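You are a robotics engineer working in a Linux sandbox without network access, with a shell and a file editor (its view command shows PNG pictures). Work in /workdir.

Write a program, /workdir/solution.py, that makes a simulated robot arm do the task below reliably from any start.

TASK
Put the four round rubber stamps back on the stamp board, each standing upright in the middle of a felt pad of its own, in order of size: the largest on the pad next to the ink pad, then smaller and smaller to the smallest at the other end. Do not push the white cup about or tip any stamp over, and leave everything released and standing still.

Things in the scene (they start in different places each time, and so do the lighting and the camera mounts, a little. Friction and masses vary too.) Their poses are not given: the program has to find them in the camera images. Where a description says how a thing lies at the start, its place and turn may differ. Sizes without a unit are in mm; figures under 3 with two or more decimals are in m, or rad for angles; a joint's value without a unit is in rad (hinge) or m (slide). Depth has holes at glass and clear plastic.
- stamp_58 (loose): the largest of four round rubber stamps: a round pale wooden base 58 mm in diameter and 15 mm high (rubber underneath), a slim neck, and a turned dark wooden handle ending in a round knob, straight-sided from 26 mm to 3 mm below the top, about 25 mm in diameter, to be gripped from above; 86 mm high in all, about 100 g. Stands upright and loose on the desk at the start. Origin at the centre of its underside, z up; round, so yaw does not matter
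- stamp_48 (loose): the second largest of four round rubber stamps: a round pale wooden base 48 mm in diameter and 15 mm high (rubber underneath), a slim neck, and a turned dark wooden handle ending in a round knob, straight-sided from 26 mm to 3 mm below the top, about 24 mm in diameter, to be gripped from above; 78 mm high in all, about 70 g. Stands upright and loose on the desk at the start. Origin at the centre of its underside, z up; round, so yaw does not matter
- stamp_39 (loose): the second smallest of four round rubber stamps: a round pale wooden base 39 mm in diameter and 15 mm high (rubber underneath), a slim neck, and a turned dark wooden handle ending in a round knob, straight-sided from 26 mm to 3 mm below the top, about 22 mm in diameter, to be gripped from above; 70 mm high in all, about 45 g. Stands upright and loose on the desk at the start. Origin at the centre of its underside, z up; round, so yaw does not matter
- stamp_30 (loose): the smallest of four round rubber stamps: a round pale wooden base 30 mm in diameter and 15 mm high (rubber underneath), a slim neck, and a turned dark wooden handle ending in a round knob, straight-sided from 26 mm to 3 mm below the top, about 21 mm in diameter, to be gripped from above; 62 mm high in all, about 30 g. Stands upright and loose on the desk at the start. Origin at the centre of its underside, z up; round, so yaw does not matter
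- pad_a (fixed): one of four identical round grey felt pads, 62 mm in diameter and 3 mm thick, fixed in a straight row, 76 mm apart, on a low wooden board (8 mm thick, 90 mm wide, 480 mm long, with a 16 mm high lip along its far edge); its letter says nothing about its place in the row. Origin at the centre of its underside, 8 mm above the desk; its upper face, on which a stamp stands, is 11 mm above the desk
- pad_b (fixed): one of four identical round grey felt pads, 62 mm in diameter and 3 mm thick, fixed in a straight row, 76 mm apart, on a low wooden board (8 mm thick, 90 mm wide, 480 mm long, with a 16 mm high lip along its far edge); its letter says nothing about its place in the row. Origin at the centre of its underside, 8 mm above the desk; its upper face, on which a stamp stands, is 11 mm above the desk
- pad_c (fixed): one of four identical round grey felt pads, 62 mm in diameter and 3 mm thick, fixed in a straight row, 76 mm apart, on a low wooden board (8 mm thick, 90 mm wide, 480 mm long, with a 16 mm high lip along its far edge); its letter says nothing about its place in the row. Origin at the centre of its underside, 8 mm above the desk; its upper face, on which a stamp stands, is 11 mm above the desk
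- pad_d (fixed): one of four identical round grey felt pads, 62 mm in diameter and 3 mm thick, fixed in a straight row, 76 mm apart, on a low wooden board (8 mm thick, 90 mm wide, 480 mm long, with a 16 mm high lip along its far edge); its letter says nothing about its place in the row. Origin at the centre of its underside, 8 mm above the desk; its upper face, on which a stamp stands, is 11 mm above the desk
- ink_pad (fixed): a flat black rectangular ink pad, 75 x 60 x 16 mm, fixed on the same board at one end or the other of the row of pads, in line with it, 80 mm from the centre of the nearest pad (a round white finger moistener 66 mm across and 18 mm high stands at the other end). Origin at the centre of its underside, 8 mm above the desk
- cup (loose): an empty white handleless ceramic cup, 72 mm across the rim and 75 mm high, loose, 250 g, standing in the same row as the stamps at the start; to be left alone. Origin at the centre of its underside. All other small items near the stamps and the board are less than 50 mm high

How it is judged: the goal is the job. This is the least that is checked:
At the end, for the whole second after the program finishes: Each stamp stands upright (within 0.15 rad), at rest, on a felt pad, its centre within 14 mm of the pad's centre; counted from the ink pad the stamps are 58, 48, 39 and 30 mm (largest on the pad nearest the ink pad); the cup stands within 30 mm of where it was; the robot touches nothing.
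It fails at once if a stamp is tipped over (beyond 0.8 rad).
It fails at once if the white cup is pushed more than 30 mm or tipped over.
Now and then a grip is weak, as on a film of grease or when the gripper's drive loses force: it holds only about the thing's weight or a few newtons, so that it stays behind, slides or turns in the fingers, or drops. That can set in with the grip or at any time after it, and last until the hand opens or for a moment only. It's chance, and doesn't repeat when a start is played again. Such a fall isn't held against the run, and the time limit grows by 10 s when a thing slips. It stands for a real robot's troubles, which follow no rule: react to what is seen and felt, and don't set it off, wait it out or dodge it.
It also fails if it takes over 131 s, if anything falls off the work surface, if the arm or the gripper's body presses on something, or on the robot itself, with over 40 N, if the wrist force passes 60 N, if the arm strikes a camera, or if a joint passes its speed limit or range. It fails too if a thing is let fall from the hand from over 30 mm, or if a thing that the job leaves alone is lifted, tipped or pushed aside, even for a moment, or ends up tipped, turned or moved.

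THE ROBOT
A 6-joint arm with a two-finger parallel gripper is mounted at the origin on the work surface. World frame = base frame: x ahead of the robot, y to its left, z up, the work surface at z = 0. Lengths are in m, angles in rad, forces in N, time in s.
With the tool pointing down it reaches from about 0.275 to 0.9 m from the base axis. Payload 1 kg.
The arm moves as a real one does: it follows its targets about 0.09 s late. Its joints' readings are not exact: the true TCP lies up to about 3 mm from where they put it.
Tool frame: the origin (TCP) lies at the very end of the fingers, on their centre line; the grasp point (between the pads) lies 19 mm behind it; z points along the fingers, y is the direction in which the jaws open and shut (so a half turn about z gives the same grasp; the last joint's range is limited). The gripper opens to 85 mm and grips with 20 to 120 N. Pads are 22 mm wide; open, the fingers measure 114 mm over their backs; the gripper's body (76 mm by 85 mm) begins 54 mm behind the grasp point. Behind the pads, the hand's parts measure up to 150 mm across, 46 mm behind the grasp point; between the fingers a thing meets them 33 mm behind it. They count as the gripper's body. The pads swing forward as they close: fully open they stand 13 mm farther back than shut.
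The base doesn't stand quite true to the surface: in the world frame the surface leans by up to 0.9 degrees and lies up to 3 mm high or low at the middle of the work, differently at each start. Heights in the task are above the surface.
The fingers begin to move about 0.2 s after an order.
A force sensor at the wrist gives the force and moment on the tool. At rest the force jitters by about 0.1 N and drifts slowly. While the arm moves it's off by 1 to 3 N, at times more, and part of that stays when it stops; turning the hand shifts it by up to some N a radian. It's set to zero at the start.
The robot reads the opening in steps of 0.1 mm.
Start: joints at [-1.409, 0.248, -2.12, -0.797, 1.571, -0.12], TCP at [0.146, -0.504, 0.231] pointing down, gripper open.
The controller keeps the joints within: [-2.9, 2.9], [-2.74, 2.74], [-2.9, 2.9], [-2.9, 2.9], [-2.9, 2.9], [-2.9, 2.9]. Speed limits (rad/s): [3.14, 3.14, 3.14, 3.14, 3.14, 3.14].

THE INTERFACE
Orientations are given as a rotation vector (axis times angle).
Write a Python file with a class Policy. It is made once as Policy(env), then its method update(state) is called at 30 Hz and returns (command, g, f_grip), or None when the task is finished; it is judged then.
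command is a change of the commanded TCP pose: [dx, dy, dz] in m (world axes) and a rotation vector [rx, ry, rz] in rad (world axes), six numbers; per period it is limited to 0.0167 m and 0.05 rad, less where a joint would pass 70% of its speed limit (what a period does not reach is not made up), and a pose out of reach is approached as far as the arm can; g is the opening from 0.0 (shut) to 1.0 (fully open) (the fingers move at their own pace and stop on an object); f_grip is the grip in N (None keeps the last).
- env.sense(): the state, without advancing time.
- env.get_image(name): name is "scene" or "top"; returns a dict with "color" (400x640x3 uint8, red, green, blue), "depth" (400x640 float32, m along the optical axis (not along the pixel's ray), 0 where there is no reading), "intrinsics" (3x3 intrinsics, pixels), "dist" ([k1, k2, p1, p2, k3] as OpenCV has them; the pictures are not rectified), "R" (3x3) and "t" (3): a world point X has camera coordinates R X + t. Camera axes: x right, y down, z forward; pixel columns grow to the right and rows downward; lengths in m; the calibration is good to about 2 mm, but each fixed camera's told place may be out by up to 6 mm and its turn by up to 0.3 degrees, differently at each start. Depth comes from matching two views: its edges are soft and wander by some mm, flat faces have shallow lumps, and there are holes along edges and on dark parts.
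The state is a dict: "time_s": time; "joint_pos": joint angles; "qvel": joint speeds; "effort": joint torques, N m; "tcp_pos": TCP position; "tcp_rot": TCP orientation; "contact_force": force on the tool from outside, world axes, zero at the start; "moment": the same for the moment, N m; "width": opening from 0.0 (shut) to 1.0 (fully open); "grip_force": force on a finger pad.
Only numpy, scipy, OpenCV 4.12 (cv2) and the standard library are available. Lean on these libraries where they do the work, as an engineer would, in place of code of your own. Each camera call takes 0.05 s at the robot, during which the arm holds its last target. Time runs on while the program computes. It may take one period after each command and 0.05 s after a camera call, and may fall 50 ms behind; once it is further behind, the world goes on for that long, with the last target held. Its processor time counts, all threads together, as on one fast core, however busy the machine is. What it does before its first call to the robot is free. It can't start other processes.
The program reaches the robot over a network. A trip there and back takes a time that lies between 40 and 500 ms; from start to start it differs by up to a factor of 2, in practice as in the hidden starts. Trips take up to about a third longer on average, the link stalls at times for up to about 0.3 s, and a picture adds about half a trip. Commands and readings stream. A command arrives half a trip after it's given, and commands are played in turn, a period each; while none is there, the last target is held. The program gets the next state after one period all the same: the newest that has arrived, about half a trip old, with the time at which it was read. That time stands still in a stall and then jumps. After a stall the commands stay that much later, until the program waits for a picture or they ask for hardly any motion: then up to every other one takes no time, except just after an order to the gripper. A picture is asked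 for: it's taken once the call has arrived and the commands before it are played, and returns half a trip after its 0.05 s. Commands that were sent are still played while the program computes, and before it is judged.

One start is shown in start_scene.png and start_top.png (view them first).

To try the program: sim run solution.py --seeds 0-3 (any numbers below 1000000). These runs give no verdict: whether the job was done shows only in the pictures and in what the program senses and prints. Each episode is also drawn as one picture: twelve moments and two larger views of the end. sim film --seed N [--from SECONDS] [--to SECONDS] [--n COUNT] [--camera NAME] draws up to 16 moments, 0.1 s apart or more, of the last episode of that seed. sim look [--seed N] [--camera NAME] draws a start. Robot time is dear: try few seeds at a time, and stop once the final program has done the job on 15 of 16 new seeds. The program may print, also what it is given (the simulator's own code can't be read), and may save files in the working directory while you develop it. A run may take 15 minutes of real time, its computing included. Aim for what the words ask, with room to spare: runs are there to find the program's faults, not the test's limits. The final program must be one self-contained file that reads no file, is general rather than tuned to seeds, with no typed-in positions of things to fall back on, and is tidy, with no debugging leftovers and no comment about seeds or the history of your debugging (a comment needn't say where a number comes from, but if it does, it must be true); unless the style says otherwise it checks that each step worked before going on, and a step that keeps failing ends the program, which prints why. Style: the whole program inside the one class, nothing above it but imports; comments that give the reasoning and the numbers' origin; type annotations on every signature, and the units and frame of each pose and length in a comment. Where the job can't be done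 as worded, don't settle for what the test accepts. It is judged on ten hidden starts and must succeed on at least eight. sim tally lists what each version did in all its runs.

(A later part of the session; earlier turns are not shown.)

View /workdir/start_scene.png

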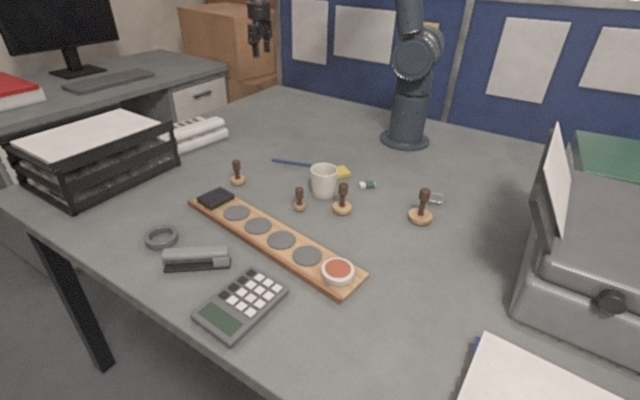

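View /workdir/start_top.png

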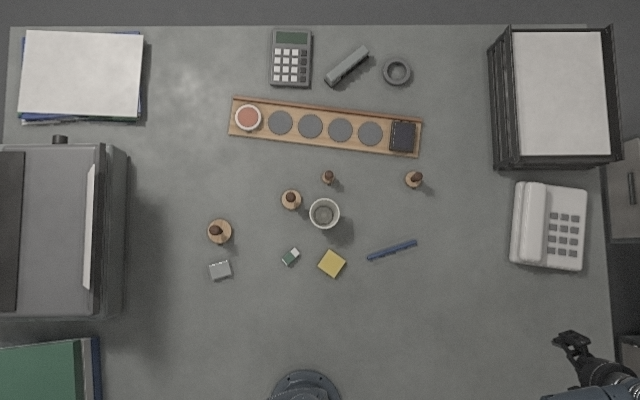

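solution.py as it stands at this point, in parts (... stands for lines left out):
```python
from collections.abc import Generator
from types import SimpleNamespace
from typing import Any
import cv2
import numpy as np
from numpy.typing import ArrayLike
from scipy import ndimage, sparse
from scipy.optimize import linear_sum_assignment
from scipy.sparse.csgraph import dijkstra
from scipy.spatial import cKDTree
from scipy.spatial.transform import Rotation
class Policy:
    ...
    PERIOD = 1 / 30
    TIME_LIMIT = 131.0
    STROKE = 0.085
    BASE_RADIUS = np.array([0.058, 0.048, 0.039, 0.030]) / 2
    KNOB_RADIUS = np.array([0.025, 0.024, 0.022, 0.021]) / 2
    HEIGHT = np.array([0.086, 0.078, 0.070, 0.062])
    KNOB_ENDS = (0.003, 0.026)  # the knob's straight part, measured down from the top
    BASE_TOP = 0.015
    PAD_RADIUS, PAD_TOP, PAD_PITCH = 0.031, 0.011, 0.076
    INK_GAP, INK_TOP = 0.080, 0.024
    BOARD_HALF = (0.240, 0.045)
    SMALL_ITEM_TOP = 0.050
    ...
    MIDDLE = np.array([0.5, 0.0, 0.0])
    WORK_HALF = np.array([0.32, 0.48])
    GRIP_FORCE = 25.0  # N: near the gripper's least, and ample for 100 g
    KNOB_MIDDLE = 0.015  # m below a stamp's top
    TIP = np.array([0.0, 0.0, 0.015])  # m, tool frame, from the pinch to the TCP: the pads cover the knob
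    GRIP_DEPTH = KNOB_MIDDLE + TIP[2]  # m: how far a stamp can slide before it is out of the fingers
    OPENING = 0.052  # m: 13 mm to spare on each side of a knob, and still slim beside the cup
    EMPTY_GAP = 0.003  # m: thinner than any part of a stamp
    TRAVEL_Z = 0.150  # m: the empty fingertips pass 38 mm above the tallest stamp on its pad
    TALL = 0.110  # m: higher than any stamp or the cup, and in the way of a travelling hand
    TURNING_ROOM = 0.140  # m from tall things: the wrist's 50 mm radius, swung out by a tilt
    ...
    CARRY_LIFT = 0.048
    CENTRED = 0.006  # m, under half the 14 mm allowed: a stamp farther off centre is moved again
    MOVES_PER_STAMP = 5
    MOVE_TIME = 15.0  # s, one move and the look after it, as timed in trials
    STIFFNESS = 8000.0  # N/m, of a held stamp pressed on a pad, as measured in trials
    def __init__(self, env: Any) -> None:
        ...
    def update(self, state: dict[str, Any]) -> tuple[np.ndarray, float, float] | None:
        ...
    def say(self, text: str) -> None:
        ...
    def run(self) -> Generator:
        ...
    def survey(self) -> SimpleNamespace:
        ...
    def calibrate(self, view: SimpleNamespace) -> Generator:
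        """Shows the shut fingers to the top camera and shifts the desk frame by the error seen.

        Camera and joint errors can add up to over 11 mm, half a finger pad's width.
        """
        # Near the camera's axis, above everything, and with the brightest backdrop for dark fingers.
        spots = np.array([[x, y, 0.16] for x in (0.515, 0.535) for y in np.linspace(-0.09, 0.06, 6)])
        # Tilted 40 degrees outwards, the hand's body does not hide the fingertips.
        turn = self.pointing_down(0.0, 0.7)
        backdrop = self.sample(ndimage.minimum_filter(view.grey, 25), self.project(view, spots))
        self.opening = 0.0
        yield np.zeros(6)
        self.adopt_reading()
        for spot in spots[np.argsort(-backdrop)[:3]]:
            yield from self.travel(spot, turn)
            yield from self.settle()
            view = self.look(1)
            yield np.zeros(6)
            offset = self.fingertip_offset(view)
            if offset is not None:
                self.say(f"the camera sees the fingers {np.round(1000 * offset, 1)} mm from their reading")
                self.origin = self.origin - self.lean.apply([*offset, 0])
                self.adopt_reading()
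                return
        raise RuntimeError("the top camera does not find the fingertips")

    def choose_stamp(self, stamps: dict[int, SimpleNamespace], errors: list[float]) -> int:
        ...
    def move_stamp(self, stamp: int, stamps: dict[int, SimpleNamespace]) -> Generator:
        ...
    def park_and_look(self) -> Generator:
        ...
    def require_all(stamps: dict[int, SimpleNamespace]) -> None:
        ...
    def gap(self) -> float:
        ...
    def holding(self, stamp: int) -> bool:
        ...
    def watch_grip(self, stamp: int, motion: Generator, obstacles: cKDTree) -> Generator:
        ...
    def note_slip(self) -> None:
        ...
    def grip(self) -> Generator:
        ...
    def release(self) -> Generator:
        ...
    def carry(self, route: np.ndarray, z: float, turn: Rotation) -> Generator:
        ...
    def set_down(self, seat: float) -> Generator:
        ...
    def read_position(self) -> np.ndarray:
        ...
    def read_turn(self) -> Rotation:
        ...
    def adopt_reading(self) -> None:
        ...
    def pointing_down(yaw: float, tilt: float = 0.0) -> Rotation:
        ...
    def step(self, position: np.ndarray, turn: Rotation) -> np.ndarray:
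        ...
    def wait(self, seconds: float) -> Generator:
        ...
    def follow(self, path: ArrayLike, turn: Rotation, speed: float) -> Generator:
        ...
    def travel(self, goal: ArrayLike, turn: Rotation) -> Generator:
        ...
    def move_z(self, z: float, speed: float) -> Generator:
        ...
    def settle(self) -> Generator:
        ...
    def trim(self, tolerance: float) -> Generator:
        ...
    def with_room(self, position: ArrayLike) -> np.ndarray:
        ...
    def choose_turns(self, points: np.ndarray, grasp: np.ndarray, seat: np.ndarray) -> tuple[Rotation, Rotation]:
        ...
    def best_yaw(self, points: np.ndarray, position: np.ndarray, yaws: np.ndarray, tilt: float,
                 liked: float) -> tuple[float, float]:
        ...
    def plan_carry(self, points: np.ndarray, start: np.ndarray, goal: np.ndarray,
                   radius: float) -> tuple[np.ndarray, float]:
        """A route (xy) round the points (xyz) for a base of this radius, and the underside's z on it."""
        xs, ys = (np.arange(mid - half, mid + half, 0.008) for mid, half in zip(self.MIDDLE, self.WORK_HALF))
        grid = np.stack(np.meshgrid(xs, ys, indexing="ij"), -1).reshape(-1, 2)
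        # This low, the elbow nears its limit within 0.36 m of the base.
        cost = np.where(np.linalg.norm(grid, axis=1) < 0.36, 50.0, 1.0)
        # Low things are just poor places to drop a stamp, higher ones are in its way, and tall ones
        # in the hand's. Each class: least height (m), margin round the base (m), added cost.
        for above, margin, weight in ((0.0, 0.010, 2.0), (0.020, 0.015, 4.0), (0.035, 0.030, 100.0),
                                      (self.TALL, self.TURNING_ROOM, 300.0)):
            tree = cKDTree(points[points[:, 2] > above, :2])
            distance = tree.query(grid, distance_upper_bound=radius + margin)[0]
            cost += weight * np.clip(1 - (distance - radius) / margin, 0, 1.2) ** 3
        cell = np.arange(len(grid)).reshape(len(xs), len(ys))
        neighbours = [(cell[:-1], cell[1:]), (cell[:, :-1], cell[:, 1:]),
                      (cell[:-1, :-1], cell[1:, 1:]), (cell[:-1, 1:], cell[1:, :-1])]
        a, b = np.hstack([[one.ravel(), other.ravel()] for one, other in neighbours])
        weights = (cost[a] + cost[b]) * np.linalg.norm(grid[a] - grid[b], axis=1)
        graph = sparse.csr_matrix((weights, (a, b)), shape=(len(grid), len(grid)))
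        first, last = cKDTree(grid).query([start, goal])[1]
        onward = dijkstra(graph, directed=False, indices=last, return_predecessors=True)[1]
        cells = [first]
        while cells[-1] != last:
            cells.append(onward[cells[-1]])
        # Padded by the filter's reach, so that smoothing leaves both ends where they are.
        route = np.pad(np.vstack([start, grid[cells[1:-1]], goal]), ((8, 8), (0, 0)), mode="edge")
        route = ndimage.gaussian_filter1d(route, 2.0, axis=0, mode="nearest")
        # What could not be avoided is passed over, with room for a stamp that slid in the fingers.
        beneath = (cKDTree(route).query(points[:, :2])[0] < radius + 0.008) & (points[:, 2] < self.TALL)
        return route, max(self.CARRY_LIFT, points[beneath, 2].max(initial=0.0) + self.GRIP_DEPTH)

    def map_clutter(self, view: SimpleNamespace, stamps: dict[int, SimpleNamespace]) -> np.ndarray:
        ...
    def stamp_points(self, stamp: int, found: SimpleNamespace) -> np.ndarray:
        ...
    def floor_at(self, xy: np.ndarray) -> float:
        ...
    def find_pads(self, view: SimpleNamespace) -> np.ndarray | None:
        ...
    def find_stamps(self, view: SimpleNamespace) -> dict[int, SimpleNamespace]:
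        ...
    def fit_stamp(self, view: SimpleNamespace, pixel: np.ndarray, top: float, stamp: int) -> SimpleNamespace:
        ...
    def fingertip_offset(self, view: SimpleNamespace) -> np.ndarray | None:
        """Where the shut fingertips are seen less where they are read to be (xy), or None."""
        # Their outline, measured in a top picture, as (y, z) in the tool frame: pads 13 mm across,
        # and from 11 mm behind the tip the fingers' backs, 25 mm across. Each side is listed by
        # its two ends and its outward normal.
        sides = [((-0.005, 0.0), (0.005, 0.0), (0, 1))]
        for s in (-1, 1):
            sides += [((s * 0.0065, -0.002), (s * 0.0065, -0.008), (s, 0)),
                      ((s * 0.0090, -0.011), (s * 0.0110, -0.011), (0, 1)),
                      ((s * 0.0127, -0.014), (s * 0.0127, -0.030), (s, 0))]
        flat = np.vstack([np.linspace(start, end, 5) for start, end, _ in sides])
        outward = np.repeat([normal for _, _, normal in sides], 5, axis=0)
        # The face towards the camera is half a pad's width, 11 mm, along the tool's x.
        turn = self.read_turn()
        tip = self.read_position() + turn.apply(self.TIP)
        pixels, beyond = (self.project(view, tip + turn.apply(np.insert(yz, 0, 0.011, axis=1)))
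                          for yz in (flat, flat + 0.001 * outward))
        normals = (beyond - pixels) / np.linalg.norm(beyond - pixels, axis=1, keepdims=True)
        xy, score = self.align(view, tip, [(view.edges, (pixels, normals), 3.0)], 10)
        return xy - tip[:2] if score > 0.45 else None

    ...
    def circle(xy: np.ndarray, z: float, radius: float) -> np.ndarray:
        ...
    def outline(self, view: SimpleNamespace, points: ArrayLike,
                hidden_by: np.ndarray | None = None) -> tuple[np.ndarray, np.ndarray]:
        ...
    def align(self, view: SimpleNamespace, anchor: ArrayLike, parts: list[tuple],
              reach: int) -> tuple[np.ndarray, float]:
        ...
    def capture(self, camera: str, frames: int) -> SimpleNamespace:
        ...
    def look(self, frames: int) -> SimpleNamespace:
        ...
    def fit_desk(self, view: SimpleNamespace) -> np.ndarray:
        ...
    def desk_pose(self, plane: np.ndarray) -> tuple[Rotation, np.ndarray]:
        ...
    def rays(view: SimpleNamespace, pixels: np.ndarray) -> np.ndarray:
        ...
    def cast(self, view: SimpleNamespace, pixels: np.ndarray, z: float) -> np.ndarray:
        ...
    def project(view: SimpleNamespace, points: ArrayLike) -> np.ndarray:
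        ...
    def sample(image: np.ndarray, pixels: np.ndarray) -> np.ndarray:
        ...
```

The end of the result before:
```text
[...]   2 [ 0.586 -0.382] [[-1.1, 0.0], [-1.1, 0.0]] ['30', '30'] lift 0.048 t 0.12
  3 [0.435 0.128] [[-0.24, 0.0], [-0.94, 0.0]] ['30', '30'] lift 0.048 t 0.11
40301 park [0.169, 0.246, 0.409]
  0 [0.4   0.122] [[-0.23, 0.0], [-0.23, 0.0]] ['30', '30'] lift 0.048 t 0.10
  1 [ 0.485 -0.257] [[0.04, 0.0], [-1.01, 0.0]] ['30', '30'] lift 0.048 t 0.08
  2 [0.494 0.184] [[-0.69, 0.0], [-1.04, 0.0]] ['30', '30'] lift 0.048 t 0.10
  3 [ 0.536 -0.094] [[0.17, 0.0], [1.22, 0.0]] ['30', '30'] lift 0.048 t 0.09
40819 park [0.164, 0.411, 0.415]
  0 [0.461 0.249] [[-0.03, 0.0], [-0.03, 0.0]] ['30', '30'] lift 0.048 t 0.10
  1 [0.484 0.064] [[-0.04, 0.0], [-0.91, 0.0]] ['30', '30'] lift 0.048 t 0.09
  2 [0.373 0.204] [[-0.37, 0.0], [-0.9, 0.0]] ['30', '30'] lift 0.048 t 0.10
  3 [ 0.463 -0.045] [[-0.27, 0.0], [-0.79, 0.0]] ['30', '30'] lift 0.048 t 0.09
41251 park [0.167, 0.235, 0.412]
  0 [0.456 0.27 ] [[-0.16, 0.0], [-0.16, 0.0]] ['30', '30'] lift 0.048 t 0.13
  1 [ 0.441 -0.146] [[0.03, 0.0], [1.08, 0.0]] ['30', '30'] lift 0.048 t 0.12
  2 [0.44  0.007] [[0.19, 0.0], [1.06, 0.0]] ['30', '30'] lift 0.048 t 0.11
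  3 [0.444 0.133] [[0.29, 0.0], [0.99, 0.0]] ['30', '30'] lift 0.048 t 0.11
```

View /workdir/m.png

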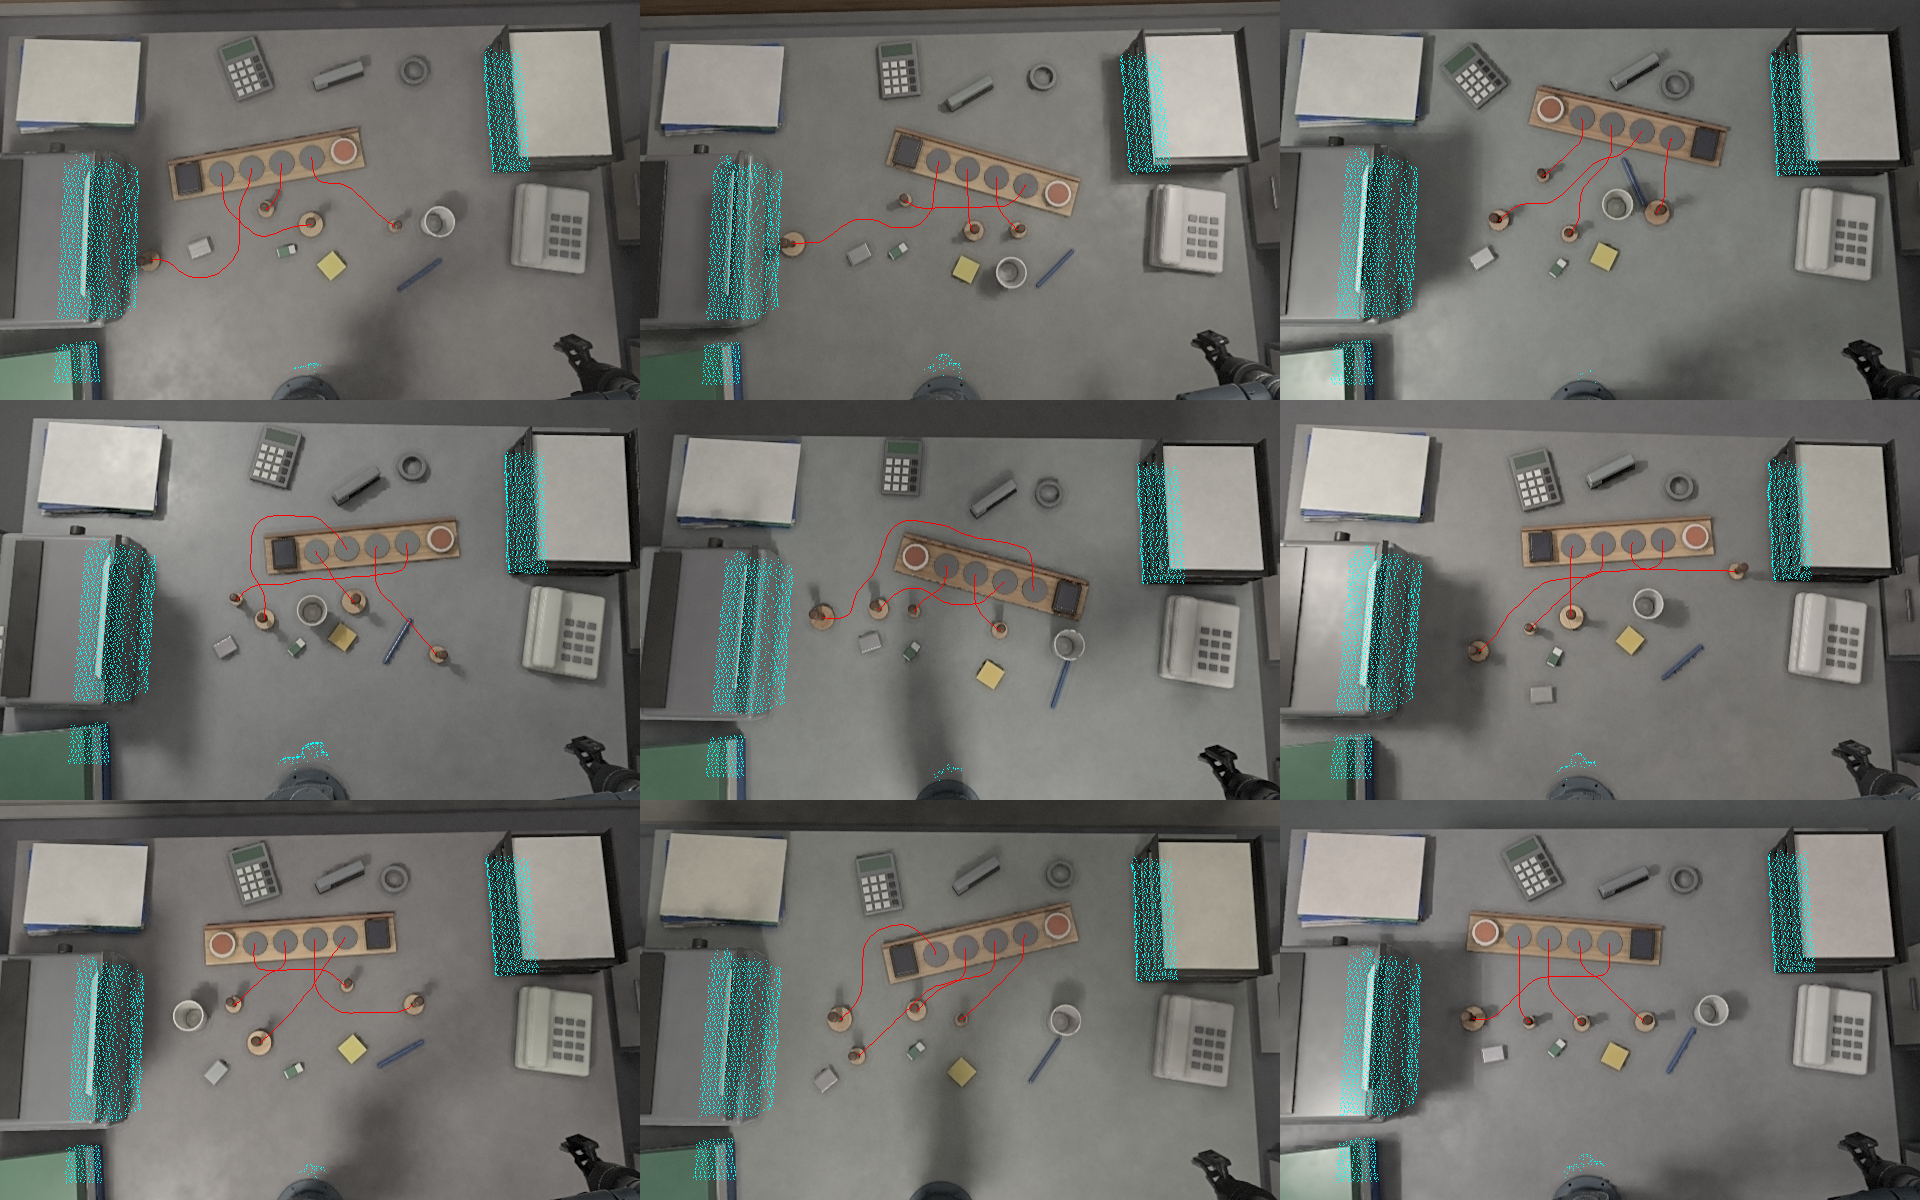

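```bash
cd /workdir; sed -i 's/((0.0, 0.010, 2.0), (0.020, 0.015, 4.0), (0.035, 0.030, 100.0),/((0.0, 0.010, 0.8), (0.020, 0.015, 3.0), (0.035, 0.030, 60.0),/' solution.py; python3 a7.py | grep -c "lift 0.048"; python3 a7.py | grep "lift" | grep -v "lift 0.048"; cat solution.py tail.py > dbg.py; sim run dbg.py --seeds 100 & sim run dbg.py --seeds 102; wait
```

View /workdir/m.png

```text
35
  1 [0.436 0.119] [[-0.43, 0.0], [-0.96, 0.0]] ['30', '30'] lift 0.051 t 0.11
seed 100: ran (70.58 s, 1.09 s of it while the program computed)
  peaks (forces smoothed over 0.04 s; joint_speed as a share of its limit): {'wrist_N': 12.25, 'joint_speed': 0.44}
  printed:
          {0: '0.76/0', 1: '0.40/0', 2: '0.61/0', 3: '0.52/0'} []
      3.8 s: the camera sees the fingers [-3.6 -9.3] mm from their reading
      3.8 s: distance from the pads' centres, largest stamp first (mm): 255.0, 329.9, 120.9, 263.4
          turns [[0.28, 0.0], [0.28, 0.0]]
          release z 81.6 F [-0.392  0.296  2.516] grip 23.7
          {0: '0.67/11', 1: '0.42/0', 2: '0.60/0', 3: '0.52/0'} [[0.0, -2.4]]
     20.0 s: distance from the pads' centres, largest stamp first (mm): 2.4, 329.8, 121.1, 263.4
          turns [[1.65, -0.45], [1.65, -0.45]]
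          release z 73.7 F [-6.496 -1.089 10.481] grip 28.1
          {0: '0.68/11', 1: '0.69/11', 2: '0.61/0', 3: '0.53/0'} [[-0.2, -2.5], [-2.7, -2.0]]
     39.6 s: distance from the pads' centres, largest stamp first (mm): 2.5, 3.3, 121.1, 263.4
          turns [[-0.01, 0.0], [-0.89, 0.0]]
          release z 65.7 F [-5.507 -0.433  9.491] grip 25.3
          {0: '0.68/11', 1: '0.70/11', 2: '0.61/11', 3: '0.53/0'} [[-0.1, -2.6], [-2.9, -2.1], [0.4, 0.3]]
     54.0 s: distance from the pads' centres, largest stamp first (mm): 2.6, 3.6, 0.5, 263.4
          turns [[-1.02, 0.0], [-1.02, 0.0]]
          release z 57.8 F [-5.217  0.201  9.477] grip 25.7
          {0: '0.68/11', 1: '0.69/11', 2: '0.63/11', 3: '0.61/11'} [[-0.1, -2.5], [-2.6, -2.1], [0.2, 0.2], [-0.2, -0.2]]
     69.2 s: distance from the pads' centres, largest stamp first (mm): 2.5, 3.4, 0.2, 0.3
     69.2 s: done
    /workdir/logs/16870_16488.pkl
seed 100 drawn, picture: /workdir/pics/film_20_100.png
1 run
seed 102: ran (74.32 s, 1.29 s of it while the program computed)
  peaks (forces smoothed over 0.04 s; joint_speed as a share of its limit): {'wrist_N': 12.55, 'joint_speed': 0.52}
  printed:
          {0: '0.68/0', 1: '0.73/0', 2: '0.70/0', 3: '0.71/0'} []
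      3.7 s: the camera sees the fingers [3.5 2.1] mm from their reading
      3.7 s: distance from the pads' centres, largest stamp first (mm): 414.6, 156.3, 142.6, 302.9
          turns [[1.61, -0.45], [1.61, -0.45]]
          release z 82.9 F [-6.95  -1.117  9.884] grip 26.8
          {0: '0.71/11', 1: '0.74/0', 2: '0.70/0', 3: '0.72/0'} [[0.5, -1.8]]
     22.1 s: distance from the pads' centres, largest stamp first (mm): 1.9, 156.3, 142.8, 302.9
          turns [[-0.17, 0.0], [0.88, 0.0]]
          release z 69.0 F [-0.221  0.127  1.238] grip 17.7
          {0: '0.71/11', 1: '0.81/11', 2: '0.69/0', 3: '0.74/0'} [[0.2, -1.9], [0.4, -0.8]]
     35.9 s: distance from the pads' centres, largest stamp first (mm): 2.0, 0.9, 142.5, 302.7
          turns [[-0.23, 0.0], [0.82, 0.0]]
          release z 66.1 F [-6.037  2.035 10.838] grip 25.2
          {0: '0.72/11', 1: '0.78/11', 2: '0.72/11', 3: '0.74/0'} [[0.3, -1.8], [0.3, -0.9], [0.7, -1.6]]
     48.9 s: distance from the pads' centres, largest stamp first (mm): 1.9, 1.0, 1.7, 303.0
          turns [[-0.34, 0.0], [-1.39, 0.0]]
     53.2 s: the grip fell to 10 N: putting the stamp down to grip it afresh
          release z 42.1 F [-0.373  0.107  0.506] grip 10.2
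          {0: '0.71/11', 1: '0.80/11', 2: '0.74/11', 3: '0.70/0'} [[0.2, -2.0], [0.4, -0.9], [1.0, -1.8]]
     58.4 s: distance from the pads' centres, largest stamp first (mm): 2.0, 1.0, 2.1, 305.3
          turns [[-0.34, 0.0], [-1.39, 0.0]]
          release z 59.5 F [-5.277  1.525  9.667] grip 27.4
          {0: '0.70/11', 1: '0.80/11', 2: '0.75/11', 3: '0.67/11'} [[0.2, -1.8], [0.4, -0.9], [0.7, -1.8], [0.6, 2.7]]
     73.0 s: distance from the pads' centres, largest stamp first (mm): 1.8, 1.0, 1.9, 2.7
     73.0 s: done
    /workdir/logs/16884_16492.pkl
seed 102 drawn, picture: /workdir/pics/film_21_102.png
1 run
```

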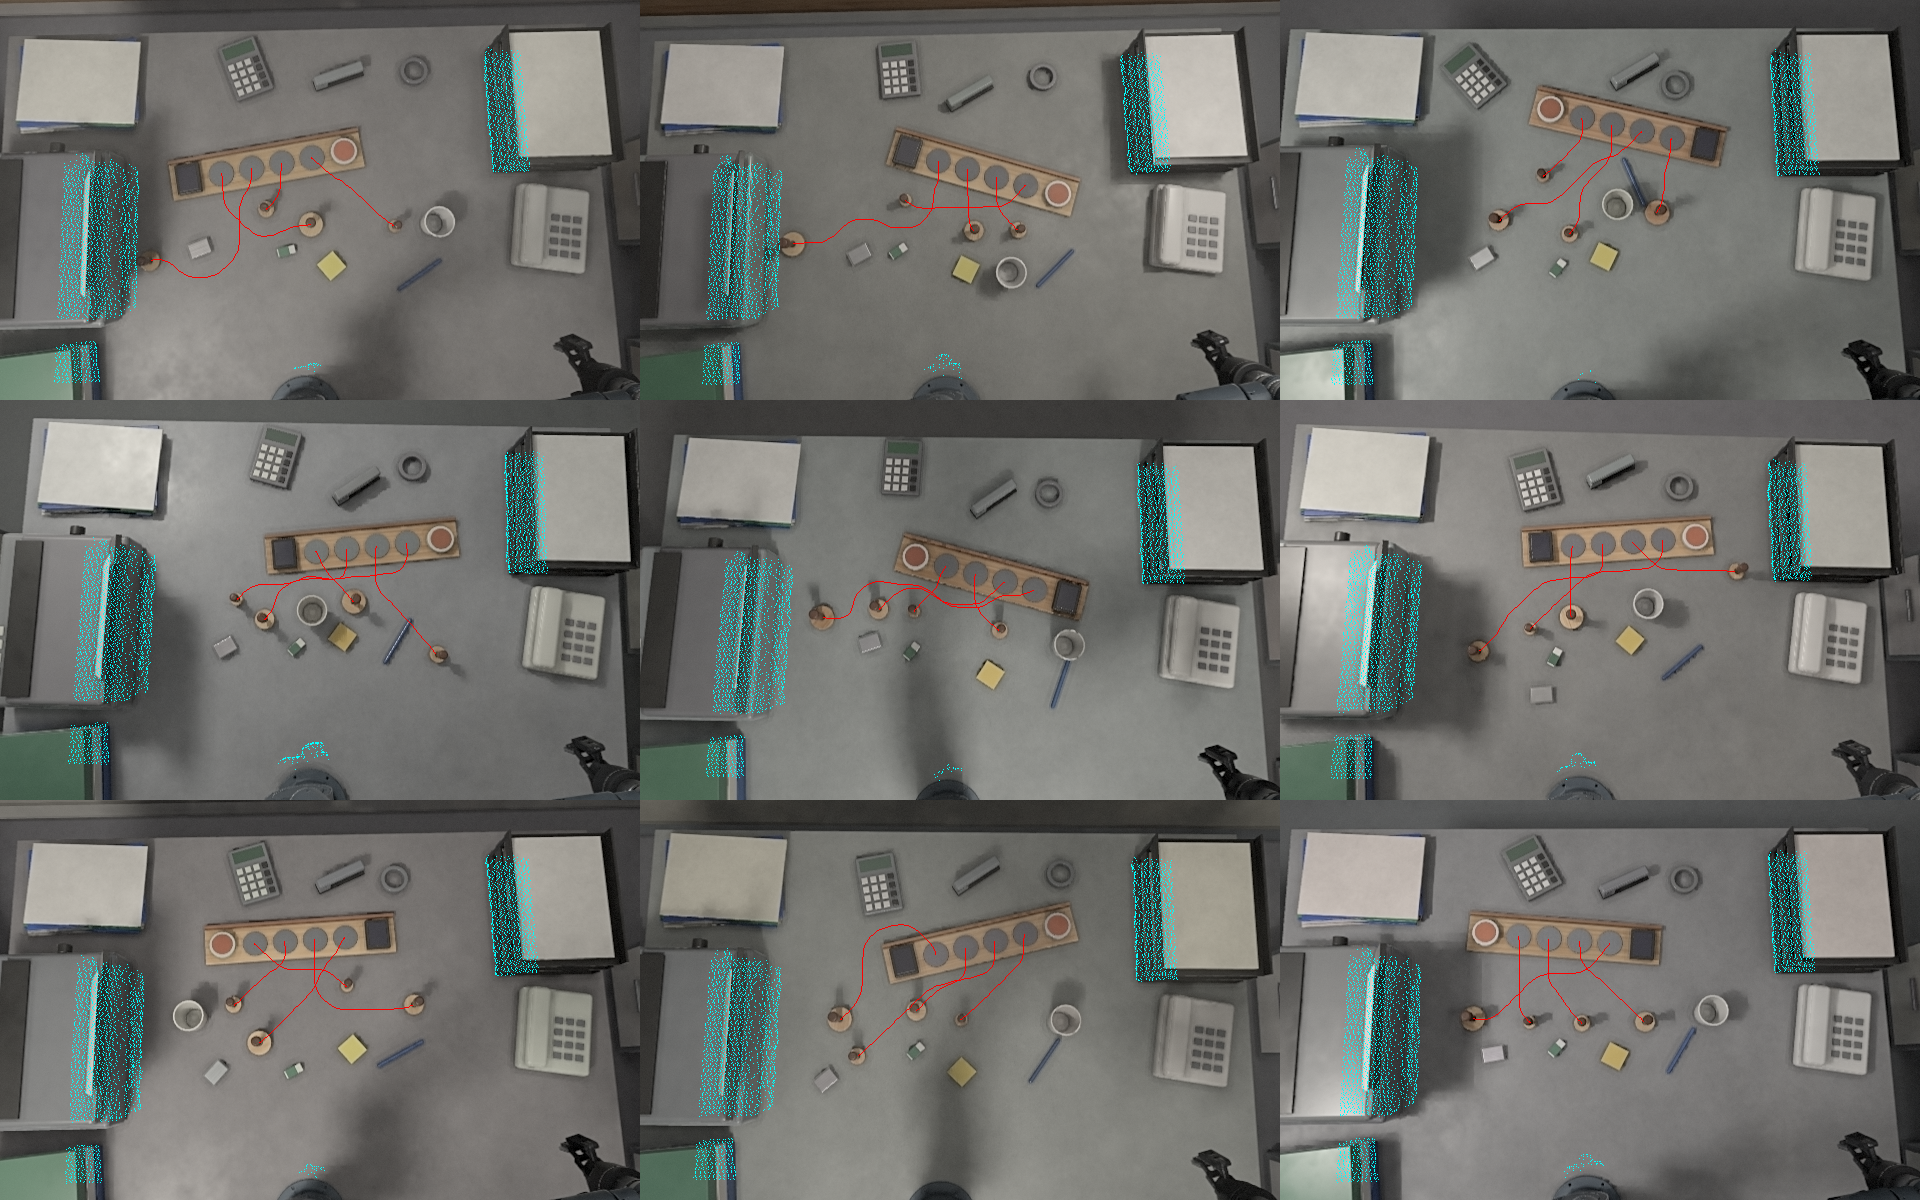

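```bash
cd /workdir; python3 - <<'E'
s=open('solution.py').read()
def R(a,b,n=1):
    global s
    assert s.count(a)==n,(a,s.count(a))
    s=s.replace(a,b)
R("[0] < radius + 0.008) &","[0] < radius + 0.014) &")
R("        # What could not be avoided is passed over, with room for a stamp that slid in the fingers.\n","        # What stays within 14 mm of the base (twice the arm's error) is passed over, with room for\n        # a stamp that slid in the fingers.\n")
R("normals), 3.0)], 10)\n        return xy - tip[:2] if score > 0.45 else None","normals), 3.0)], 12)  # about 18 mm\n        return xy - tip[:2] if score > 0.45 else None  # half the score of a clear view")
R("""        # Near the camera's axis, above everything, and with the brightest backdrop for dark fingers.
""","""        # Hand positions near the camera's axis and above everything; dark fingers need a bright backdrop.
""")
R("""        \"\"\"Draws the arm back towards its base, out of the picture, and returns the stamps seen.\"\"\"""","""        \"\"\"Draws the arm back beside its base, where it hides nothing, and returns the stamps seen.\"\"\"""")
open('solution.py','w').write(s)
E
python3 a7.py | grep "lift" | grep -v "lift 0.048"; awk 'length>120' solution.py; sed -n 1,400p solution.py
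```

```text
  1 [0.436 0.119] [[-0.43, 0.0], [-0.96, 0.0]] ['30', '30'] lift 0.057 t 0.12
  0 [0.463 0.321] [[1.48, 0.0], [1.48, 0.0]] ['28', '30'] lift 0.054 t 0.12
  0 [0.461 0.249] [[-0.03, 0.0], [-0.03, 0.0]] ['30', '30'] lift 0.051 t 0.09
from collections.abc import Generator
from types import SimpleNamespace
from typing import Any

import cv2
import numpy as np
from numpy.typing import ArrayLike
from scipy import ndimage, sparse
from scipy.optimize import linear_sum_assignment
from scipy.sparse.csgraph import dijkstra
from scipy.spatial import cKDTree
from scipy.spatial.transform import Rotation


class Policy:
    """Puts four stamps on their pads: look, move one stamp, park, and look again.

    Every move is decided from a fresh top picture, so a stamp that slipped, stayed behind or
    ended off centre is simply picked up again where it now stands.

    Units are m, rad, N and s. Unless a comment says otherwise, positions and orientations are in
    the desk frame: the world frame leaned and lifted so that the desk is z = 0, with x and y as the
    top camera sees them. The hand's position is that of its pinch, the point on the tool's axis at
    which a knob's middle is held. Pixels are (column, row). Stamps are numbered 0 (largest) to
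    3 (smallest), and stamp i belongs on pad i. Motions are generators of one command per period.
    """

    # From the task's description (m, s).
    PERIOD = 1 / 30
    TIME_LIMIT = 131.0
    STROKE = 0.085
    BASE_RADIUS = np.array([0.058, 0.048, 0.039, 0.030]) / 2
    KNOB_RADIUS = np.array([0.025, 0.024, 0.022, 0.021]) / 2
    HEIGHT = np.array([0.086, 0.078, 0.070, 0.062])
    KNOB_ENDS = (0.003, 0.026)  # the knob's straight part, measured down from the top
    BASE_TOP = 0.015
    PAD_RADIUS, PAD_TOP, PAD_PITCH = 0.031, 0.011, 0.076
    INK_GAP, INK_TOP = 0.080, 0.024
    BOARD_HALF = (0.240, 0.045)
    SMALL_ITEM_TOP = 0.050

    # The part of the desk that is searched: the arm's reach in front of the base (m).
    MIDDLE = np.array([0.5, 0.0, 0.0])
    WORK_HALF = np.array([0.32, 0.48])

    GRIP_FORCE = 25.0  # N: near the gripper's least, and ample for 100 g
    KNOB_MIDDLE = 0.015  # m below a stamp's top
    TIP = np.array([0.0, 0.0, 0.015])  # m, tool frame, from the pinch to the TCP: the pads cover the knob
    GRIP_DEPTH = KNOB_MIDDLE + TIP[2]  # m: how far a stamp can slide before it is out of the fingers
    OPENING = 0.052  # m: 13 mm to spare on each side of a knob, and still slim beside the cup
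    EMPTY_GAP = 0.003  # m: thinner than any part of a stamp
    TRAVEL_Z = 0.150  # m: the empty fingertips pass 38 mm above the tallest stamp on its pad
    TALL = 0.110  # m: higher than any stamp or the cup, and in the way of a travelling hand
    TURNING_ROOM = 0.140  # m from tall things: the wrist's 50 mm radius, swung out by a tilt
    # A stamp is carried low so that it stays upright if it drops, but high enough for its knob to
    # fall clear of the moving fingers: GRIP_DEPTH + PAD_TOP + 7 mm (m, underside above the desk).
    CARRY_LIFT = 0.048
    CENTRED = 0.006  # m, under half the 14 mm allowed: a stamp farther off centre is moved again
    MOVES_PER_STAMP = 5
    MOVE_TIME = 15.0  # s, one move and the look after it, as timed in trials
    STIFFNESS = 8000.0  # N/m, of a held stamp pressed on a pad, as measured in trials

    def __init__(self, env: Any) -> None:
        self.env = env
        self.state: dict[str, Any] = {}
        self.opening = self.STROKE  # m, ordered gap between the fingers
        self.position, self.turn = np.zeros(3), Rotation.identity()  # the hand's commanded pose
        self.lean, self.origin = Rotation.identity(), np.zeros(3)  # the desk frame in the world frame
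        self.top_plane = np.zeros(3)  # the desk as the top camera has it, see fit_desk
        self.pads = np.zeros((4, 2))  # xy, counted from the ink pad
        self.clutter = np.zeros((0, 3))  # points on everything but the desk and the stamps
        self.tall = cKDTree(np.zeros((0, 2)))  # xy of those above TALL
        self.moves = [0] * 4  # tries so far, by stamp
        self.deadline = self.TIME_LIMIT
        self.job = self.run()

    def update(self, state: dict[str, Any]) -> tuple[np.ndarray, float, float] | None:
        self.state = state
        try:
            return next(self.job), self.opening / self.STROKE, self.GRIP_FORCE
        except StopIteration:
            return None
        except RuntimeError as error:
            self.say(f"giving up: {error}")
            return None

    def say(self, text: str) -> None:
        print(f"{self.state['time_s']:5.1f} s: {text}")

    # ---------------------------------------------------------------- the job

    def run(self) -> Generator:
        view = self.survey()
        stamps = self.find_stamps(view)
        for _ in range(2):
            if len(stamps) < 4:
                view = self.look(3)
                stamps = self.find_stamps(view)
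        self.require_all(stamps)
        self.clutter = self.map_clutter(view, stamps)
        self.tall = cKDTree(self.clutter[self.clutter[:, 2] > self.TALL, :2])
        yield from self.calibrate(view)
        while True:
            errors = [np.linalg.norm(stamps[i].xy - self.pads[i]) for i in range(4)]
            self.say("distance from the pads' centres, largest stamp first (mm): "
                     + ", ".join(f"{1000 * error:.1f}" for error in errors))
            if max(errors) < self.CENTRED:
                self.say("done")
                return
            stamp = self.choose_stamp(stamps, errors)
            if self.moves[stamp] == self.MOVES_PER_STAMP:
                raise RuntimeError(f"stamp {stamp} is not on its pad after {self.MOVES_PER_STAMP} moves")
            if self.state["time_s"] + self.MOVE_TIME > self.deadline:
                raise RuntimeError("no time is left for another move")
            self.moves[stamp] += 1
            yield from self.move_stamp(stamp, stamps)
            stamps = yield from self.park_and_look()

    def survey(self) -> SimpleNamespace:
        """Finds the desk and the pads while the arm is still out of the way; returns the top view."""
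        self.top_plane = self.fit_desk(self.capture("top", 1))
        # The cameras err independently, so they are averaged. Their heights are no better than the
        # promised 0 +- 3 mm, so the height is taken halfway towards zero.
        plane = (self.top_plane + self.fit_desk(self.capture("scene", 1))) / 2 * [1, 1, 0.5]
        self.lean, self.origin = self.desk_pose(plane)
        for frames in (2, 3, 4):
            view = self.look(frames)
            pads = self.find_pads(view)
            if pads is not None:
                self.pads = pads
                return view
        raise RuntimeError("no row of four felt pads with an ink pad at one end was found")

    def calibrate(self, view: SimpleNamespace) -> Generator:
        """Shows the shut fingers to the top camera and shifts the desk frame by the error seen.

        Camera and joint errors can add up to over 11 mm, half a finger pad's width.
        """
        # Hand positions near the camera's axis and above everything; dark fingers need a bright backdrop.
        spots = np.array([[x, y, 0.16] for x in (0.515, 0.535) for y in np.linspace(-0.09, 0.06, 6)])
        # Tilted 40 degrees outwards, the hand's body does not hide the fingertips.
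        turn = self.pointing_down(0.0, 0.7)
        backdrop = self.sample(ndimage.minimum_filter(view.grey, 25), self.project(view, spots))
        self.opening = 0.0
        yield np.zeros(6)
        self.adopt_reading()
        for spot in spots[np.argsort(-backdrop)[:3]]:
            yield from self.travel(spot, turn)
            yield from self.settle()
            view = self.look(1)
            yield np.zeros(6)
            offset = self.fingertip_offset(view)
            if offset is not None:
                self.say(f"the camera sees the fingers {np.round(1000 * offset, 1)} mm from their reading")
                self.origin = self.origin - self.lean.apply([*offset, 0])
                self.adopt_reading()
                return
        raise RuntimeError("the top camera does not find the fingertips")

    def choose_stamp(self, stamps: dict[int, SimpleNamespace], errors: list[float]) -> int:
        """The largest stamp whose pad is free; mere re-centring (errors in m) is left to the last."""
        ready = [i for i in range(4) if errors[i] >= self.CENTRED and all(
            np.linalg.norm(stamps[j].xy - self.pads[i]) > self.BASE_RADIUS[[i, j]].sum() + 0.004
            for j in range(4) if j != i)]
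        if not ready:
            raise RuntimeError("the stamps block each other's pads")
        return next((i for i in ready if errors[i] > 2 * self.CENTRED), ready[0])

    def move_stamp(self, stamp: int, stamps: dict[int, SimpleNamespace]) -> Generator:
        """One try at taking a stamp to its pad; ends with the hand empty at TRAVEL_Z."""
        found, pad = stamps[stamp], self.pads[stamp]
        reach = self.HEIGHT[stamp] - self.KNOB_MIDDLE  # m, from the stamp's underside up to the pinch
        points = np.vstack([self.clutter] + [self.stamp_points(i, stamps[i]) for i in stamps if i != stamp])
        grasp = np.r_[found.xy, found.floor + reach]
        pick, place = self.choose_turns(points, grasp, np.r_[pad, self.PAD_TOP + reach])
        route, lift = self.plan_carry(points, found.xy, pad, self.BASE_RADIUS[stamp])

        self.opening = self.OPENING
        yield from self.travel([*found.xy, self.TRAVEL_Z], pick)
        yield from self.trim(0.003)
        yield from self.move_z(grasp[2], 0.12)
        yield from self.trim(0.0015)
        yield from self.grip()
        if self.holding(stamp):
            yield from self.watch_grip(stamp, self.carry(route, lift + reach, place), cKDTree(points[:, :2]))
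            # Whatever is still between the fingers is put down before they open.
            if self.gap() > self.EMPTY_GAP:
                yield from self.set_down(self.floor_at(self.position[:2]) + reach)
        else:
            self.say(f"no grip on stamp {stamp}: the gap is {1000 * self.gap():.1f} mm")
        # Empty fingers stay shut while they rise, as a dropped stamp may stand right beside them.
        if self.gap() > self.EMPTY_GAP:
            yield from self.release()
        yield from self.move_z(self.TRAVEL_Z, 0.15)

    def park_and_look(self) -> Generator:
        """Draws the arm back beside its base, where it hides nothing, and returns the stamps seen."""
        side = np.copysign(1.0, self.position[1])
        for frames in (1, 2, 3):
            yield from self.travel([0.23, 0.24 * side, 0.185], self.pointing_down(0.3 * side))
            stamps = self.find_stamps(self.look(frames))
            if len(stamps) == 4:
                break
            side = -side  # the arm may hide or shade one
        self.require_all(stamps)
        yield np.zeros(6)
        return stamps

    @staticmethod
    def require_all(stamps: dict[int, SimpleNamespace]) -> None:
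        if len(stamps) < 4:
            raise RuntimeError(f"only stamps {sorted(stamps)} are seen standing")

    # ---------------------------------------------------------------- handling

    def gap(self) -> float:
        """The measured gap between the fingers (m)."""
        return self.state["width"] * self.STROKE

    def holding(self, stamp: int) -> bool:
        """The gap fits the knob, which the pads squeeze by about 1 mm; without it they shut."""
        return abs(self.gap() - 2 * self.KNOB_RADIUS[stamp]) < 0.005

    def watch_grip(self, stamp: int, motion: Generator, obstacles: cKDTree) -> Generator:
        """Plays a motion, but stops if the stamp is lost, or if the grip weakens over bare desk.

        Over the board or another of the obstacles (xy) there is no good place to put a stamp down,
        so there a weak grip carries on.
        """
        weak_periods = 0
        for command in motion:
            yield command
            force = self.state["grip_force"]
            weak_periods = weak_periods + 1 if force < 0.7 * self.GRIP_FORCE else 0
            if not self.holding(stamp):
                self.note_slip()
                break
            # A few low readings are no reason for a new grip, which costs a whole move.
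            if weak_periods > 5 and obstacles.query(self.position[:2])[0] > self.BASE_RADIUS[stamp] + 0.012:
                self.say(f"the grip fell to {force:.0f} N: putting the stamp down to grip it afresh")
                break
        else:
            return
        yield from self.settle()

    def note_slip(self) -> None:
        self.say("the stamp slipped out of the fingers")
        self.deadline += 10.0  # s, allowed by the task for each slip

    def grip(self) -> Generator:
        """Shuts the fingers and waits until the gap has been steady for 0.15 s of the robot's time."""
        self.opening = 0.0
        gap, since = self.gap(), self.state["time_s"]
        for _ in range(90):
            yield np.zeros(6)
            if abs(self.gap() - gap) > 0.0003:
                gap, since = self.gap(), self.state["time_s"]
            elif gap < self.OPENING - 0.010 and self.state["time_s"] > since + 0.15:
                return

    def release(self) -> Generator:
        self.opening = self.OPENING
        for _ in range(90):
            yield np.zeros(6)
            if self.gap() > self.OPENING - 0.008:
                return
        raise RuntimeError("the fingers do not open")

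    def carry(self, route: np.ndarray, z: float, turn: Rotation) -> Generator:
        """Lifts the hand to z and follows the route (xy), too slowly for a dropped stamp to topple."""
        yield from self.move_z(z, 0.07)
        yield from self.settle()
        path = np.insert(route, 2, z, axis=1)
        roomy = np.argmax(self.tall.query(route)[0] > self.TURNING_ROOM)
        if roomy > 0:
            yield from self.follow(path[:roomy], self.turn, 0.13)
        yield from self.follow(path[roomy:], turn, 0.13)
        yield from self.trim(0.0015)

    def set_down(self, seat: float) -> Generator:
        """Lowers the held stamp until it stands; seat is the hand's z at which that is expected.

        A stamp that slid hangs up to GRIP_DEPTH lower, so all that way is felt out. A weak grip
        gives way instead of pressing, so the descent also ends 5 mm below the seat.
        """
        if self.position[2] > seat + self.GRIP_DEPTH + 0.015:
            yield from self.move_z(seat + self.GRIP_DEPTH + 0.005, 0.08)
            yield from self.settle()
        unloaded = self.state["contact_force"][2]
        sag = self.read_position()[2] - self.position[2]
        for _ in range(450):
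            if self.gap() < self.EMPTY_GAP:
                self.note_slip()
                return
            if self.state["contact_force"][2] - unloaded > 3.0 or self.position[2] < seat - 0.005:
                # In motion the sensor is off by a few N: only a force that lasts at rest is a contact.
                yield from self.wait(0.35)
                pressing = self.state["contact_force"][2] - unloaded
                if pressing > 3.0 or self.position[2] < seat - 0.005:
                    # Taking back the overshoot leaves less for the arm to spring when the fingers open.
                    eased = max(pressing - 2.0, 0.0) / self.STIFFNESS
                    yield self.step(self.position + [0, 0, eased], self.turn)
                    return
            # Once the command leads the reading by 3 mm it only creeps, which holds the force near
            # 3 mm * STIFFNESS however late the readings are.
            speed = 0.016 if self.position[2] > seat + 0.004 else 0.007
            lead = self.read_position()[2] - sag - self.position[2]
            drop = np.clip(0.003 - lead, 0.002 * self.PERIOD, speed * self.PERIOD)
            yield self.step(self.position - [0, 0, drop], self.turn)
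        raise RuntimeError("the stamp cannot be lowered")

    # ---------------------------------------------------------------- arm motion

    def read_position(self) -> np.ndarray:
        """The hand's measured position."""
        return self.lean.inv().apply(self.state["tcp_pos"] - self.origin) - self.read_turn().apply(self.TIP)

    def read_turn(self) -> Rotation:
        """The hand's measured orientation."""
        return self.lean.inv() * Rotation.from_rotvec(self.state["tcp_rot"])

    def adopt_reading(self) -> None:
        """Counts further commands from the pose at which the arm is read to rest."""
        self.position, self.turn = self.read_position(), self.read_turn()

    @staticmethod
    def pointing_down(yaw: float, tilt: float = 0.0) -> Rotation:
        """The jaws open across the heading yaw; tilt (both rad) swings the fingertips towards it."""
        return Rotation.from_euler("ZYX", [yaw, -tilt, np.pi])

    def step(self, position: np.ndarray, turn: Rotation) -> np.ndarray:
        """The TCP's command (world axes) that takes the hand's commanded pose to this one."""
        shift = position + turn.apply(self.TIP) - self.position - self.turn.apply(self.TIP)
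        change = np.array([shift, (turn * self.turn.inv()).as_rotvec()])
        self.position, self.turn = position, turn
        return self.lean.apply(change).ravel()

    def wait(self, seconds: float) -> Generator:
        for _ in range(round(seconds / self.PERIOD)):
            yield np.zeros(6)

    def follow(self, path: ArrayLike, turn: Rotation, speed: float) -> Generator:
        """Runs along the points (xyz) at speed (m/s) while turning, with soft 0.4 s ramps.

        Yawing at 1.1 rad/s keeps the joints below the controller's cap of 2.2 rad/s. Tilting
        swings the wrist round the TCP and drives them about twice as fast, so it is slower.
        """
        path = np.vstack([self.position, path])
        length = np.r_[0, np.cumsum(np.linalg.norm(np.diff(path, axis=0), axis=1) + 1e-9)]
        start, swing = self.turn, (turn * self.turn.inv()).as_rotvec()
        cruise = max(length[-1] / speed, np.linalg.norm(swing / [0.5, 0.5, 1.1]))
        rate = np.convolve(np.ones(int(np.ceil(cruise / self.PERIOD))), np.hanning(14)[1:-1])
        for share in np.cumsum(rate) / rate.sum():
            position = np.array([np.interp(share * length[-1], length, axis) for axis in path.T])
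            yield self.step(position, Rotation.from_rotvec(share * swing) * start)

    def travel(self, goal: ArrayLike, turn: Rotation) -> Generator:
        """Moves the empty hand to goal (xyz), turning it only where there is room for that."""
        start, end = self.with_room(self.position), self.with_room(goal)
        if not np.allclose(start, self.position):
            yield from self.follow(start, self.turn, 0.2)
        # An arc about the base keeps the hand out of the zone that is too near to reach.
        polar = [[np.hypot(x, y), np.arctan2(y, x), z] for x, y, z in (start, end)]
        radius, bearing, z = np.linspace(*polar, 30).T
        yield from self.follow(np.c_[radius * np.cos(bearing), radius * np.sin(bearing), z], turn, 0.38)
        if not np.allclose(end, goal):
            yield from self.follow(goal, turn, 0.2)

    def move_z(self, z: float, speed: float) -> Generator:
        yield from self.follow([*self.position[:2], z], self.turn, speed)

    def settle(self) -> Generator:
        """Waits until the arm has been read to rest near its target for 0.12 s of the robot's time."""
        since = self.state["time_s"]
        for _ in range(120):
            yield np.zeros(6)
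            if np.linalg.norm(self.read_position() - self.position) > 0.020 or np.abs(self.state["qvel"]).max() > 0.025:
                since = self.state["time_s"]
            elif self.state["time_s"] > since + 0.12:
                return
        raise RuntimeError("the arm does not come to rest at its target")

    def trim(self, tolerance: float) -> Generator:
        """Brings the reading within tolerance (m) of the target.

        The arm rests up to some 7 mm from its command, depending on its posture, as seen in trials.
        """
        goal, turn = self.position, self.turn
        yield from self.settle()
        for _ in range(3):
            if np.linalg.norm(self.read_position() - goal) < tolerance:
                return
            self.adopt_reading()
            yield from self.follow(goal, turn, 0.05)
            yield from self.settle()
        if np.linalg.norm(self.read_position() - goal) > 0.005:
            raise RuntimeError("the arm does not reach its target")

    # ---------------------------------------------------------------- planning
```

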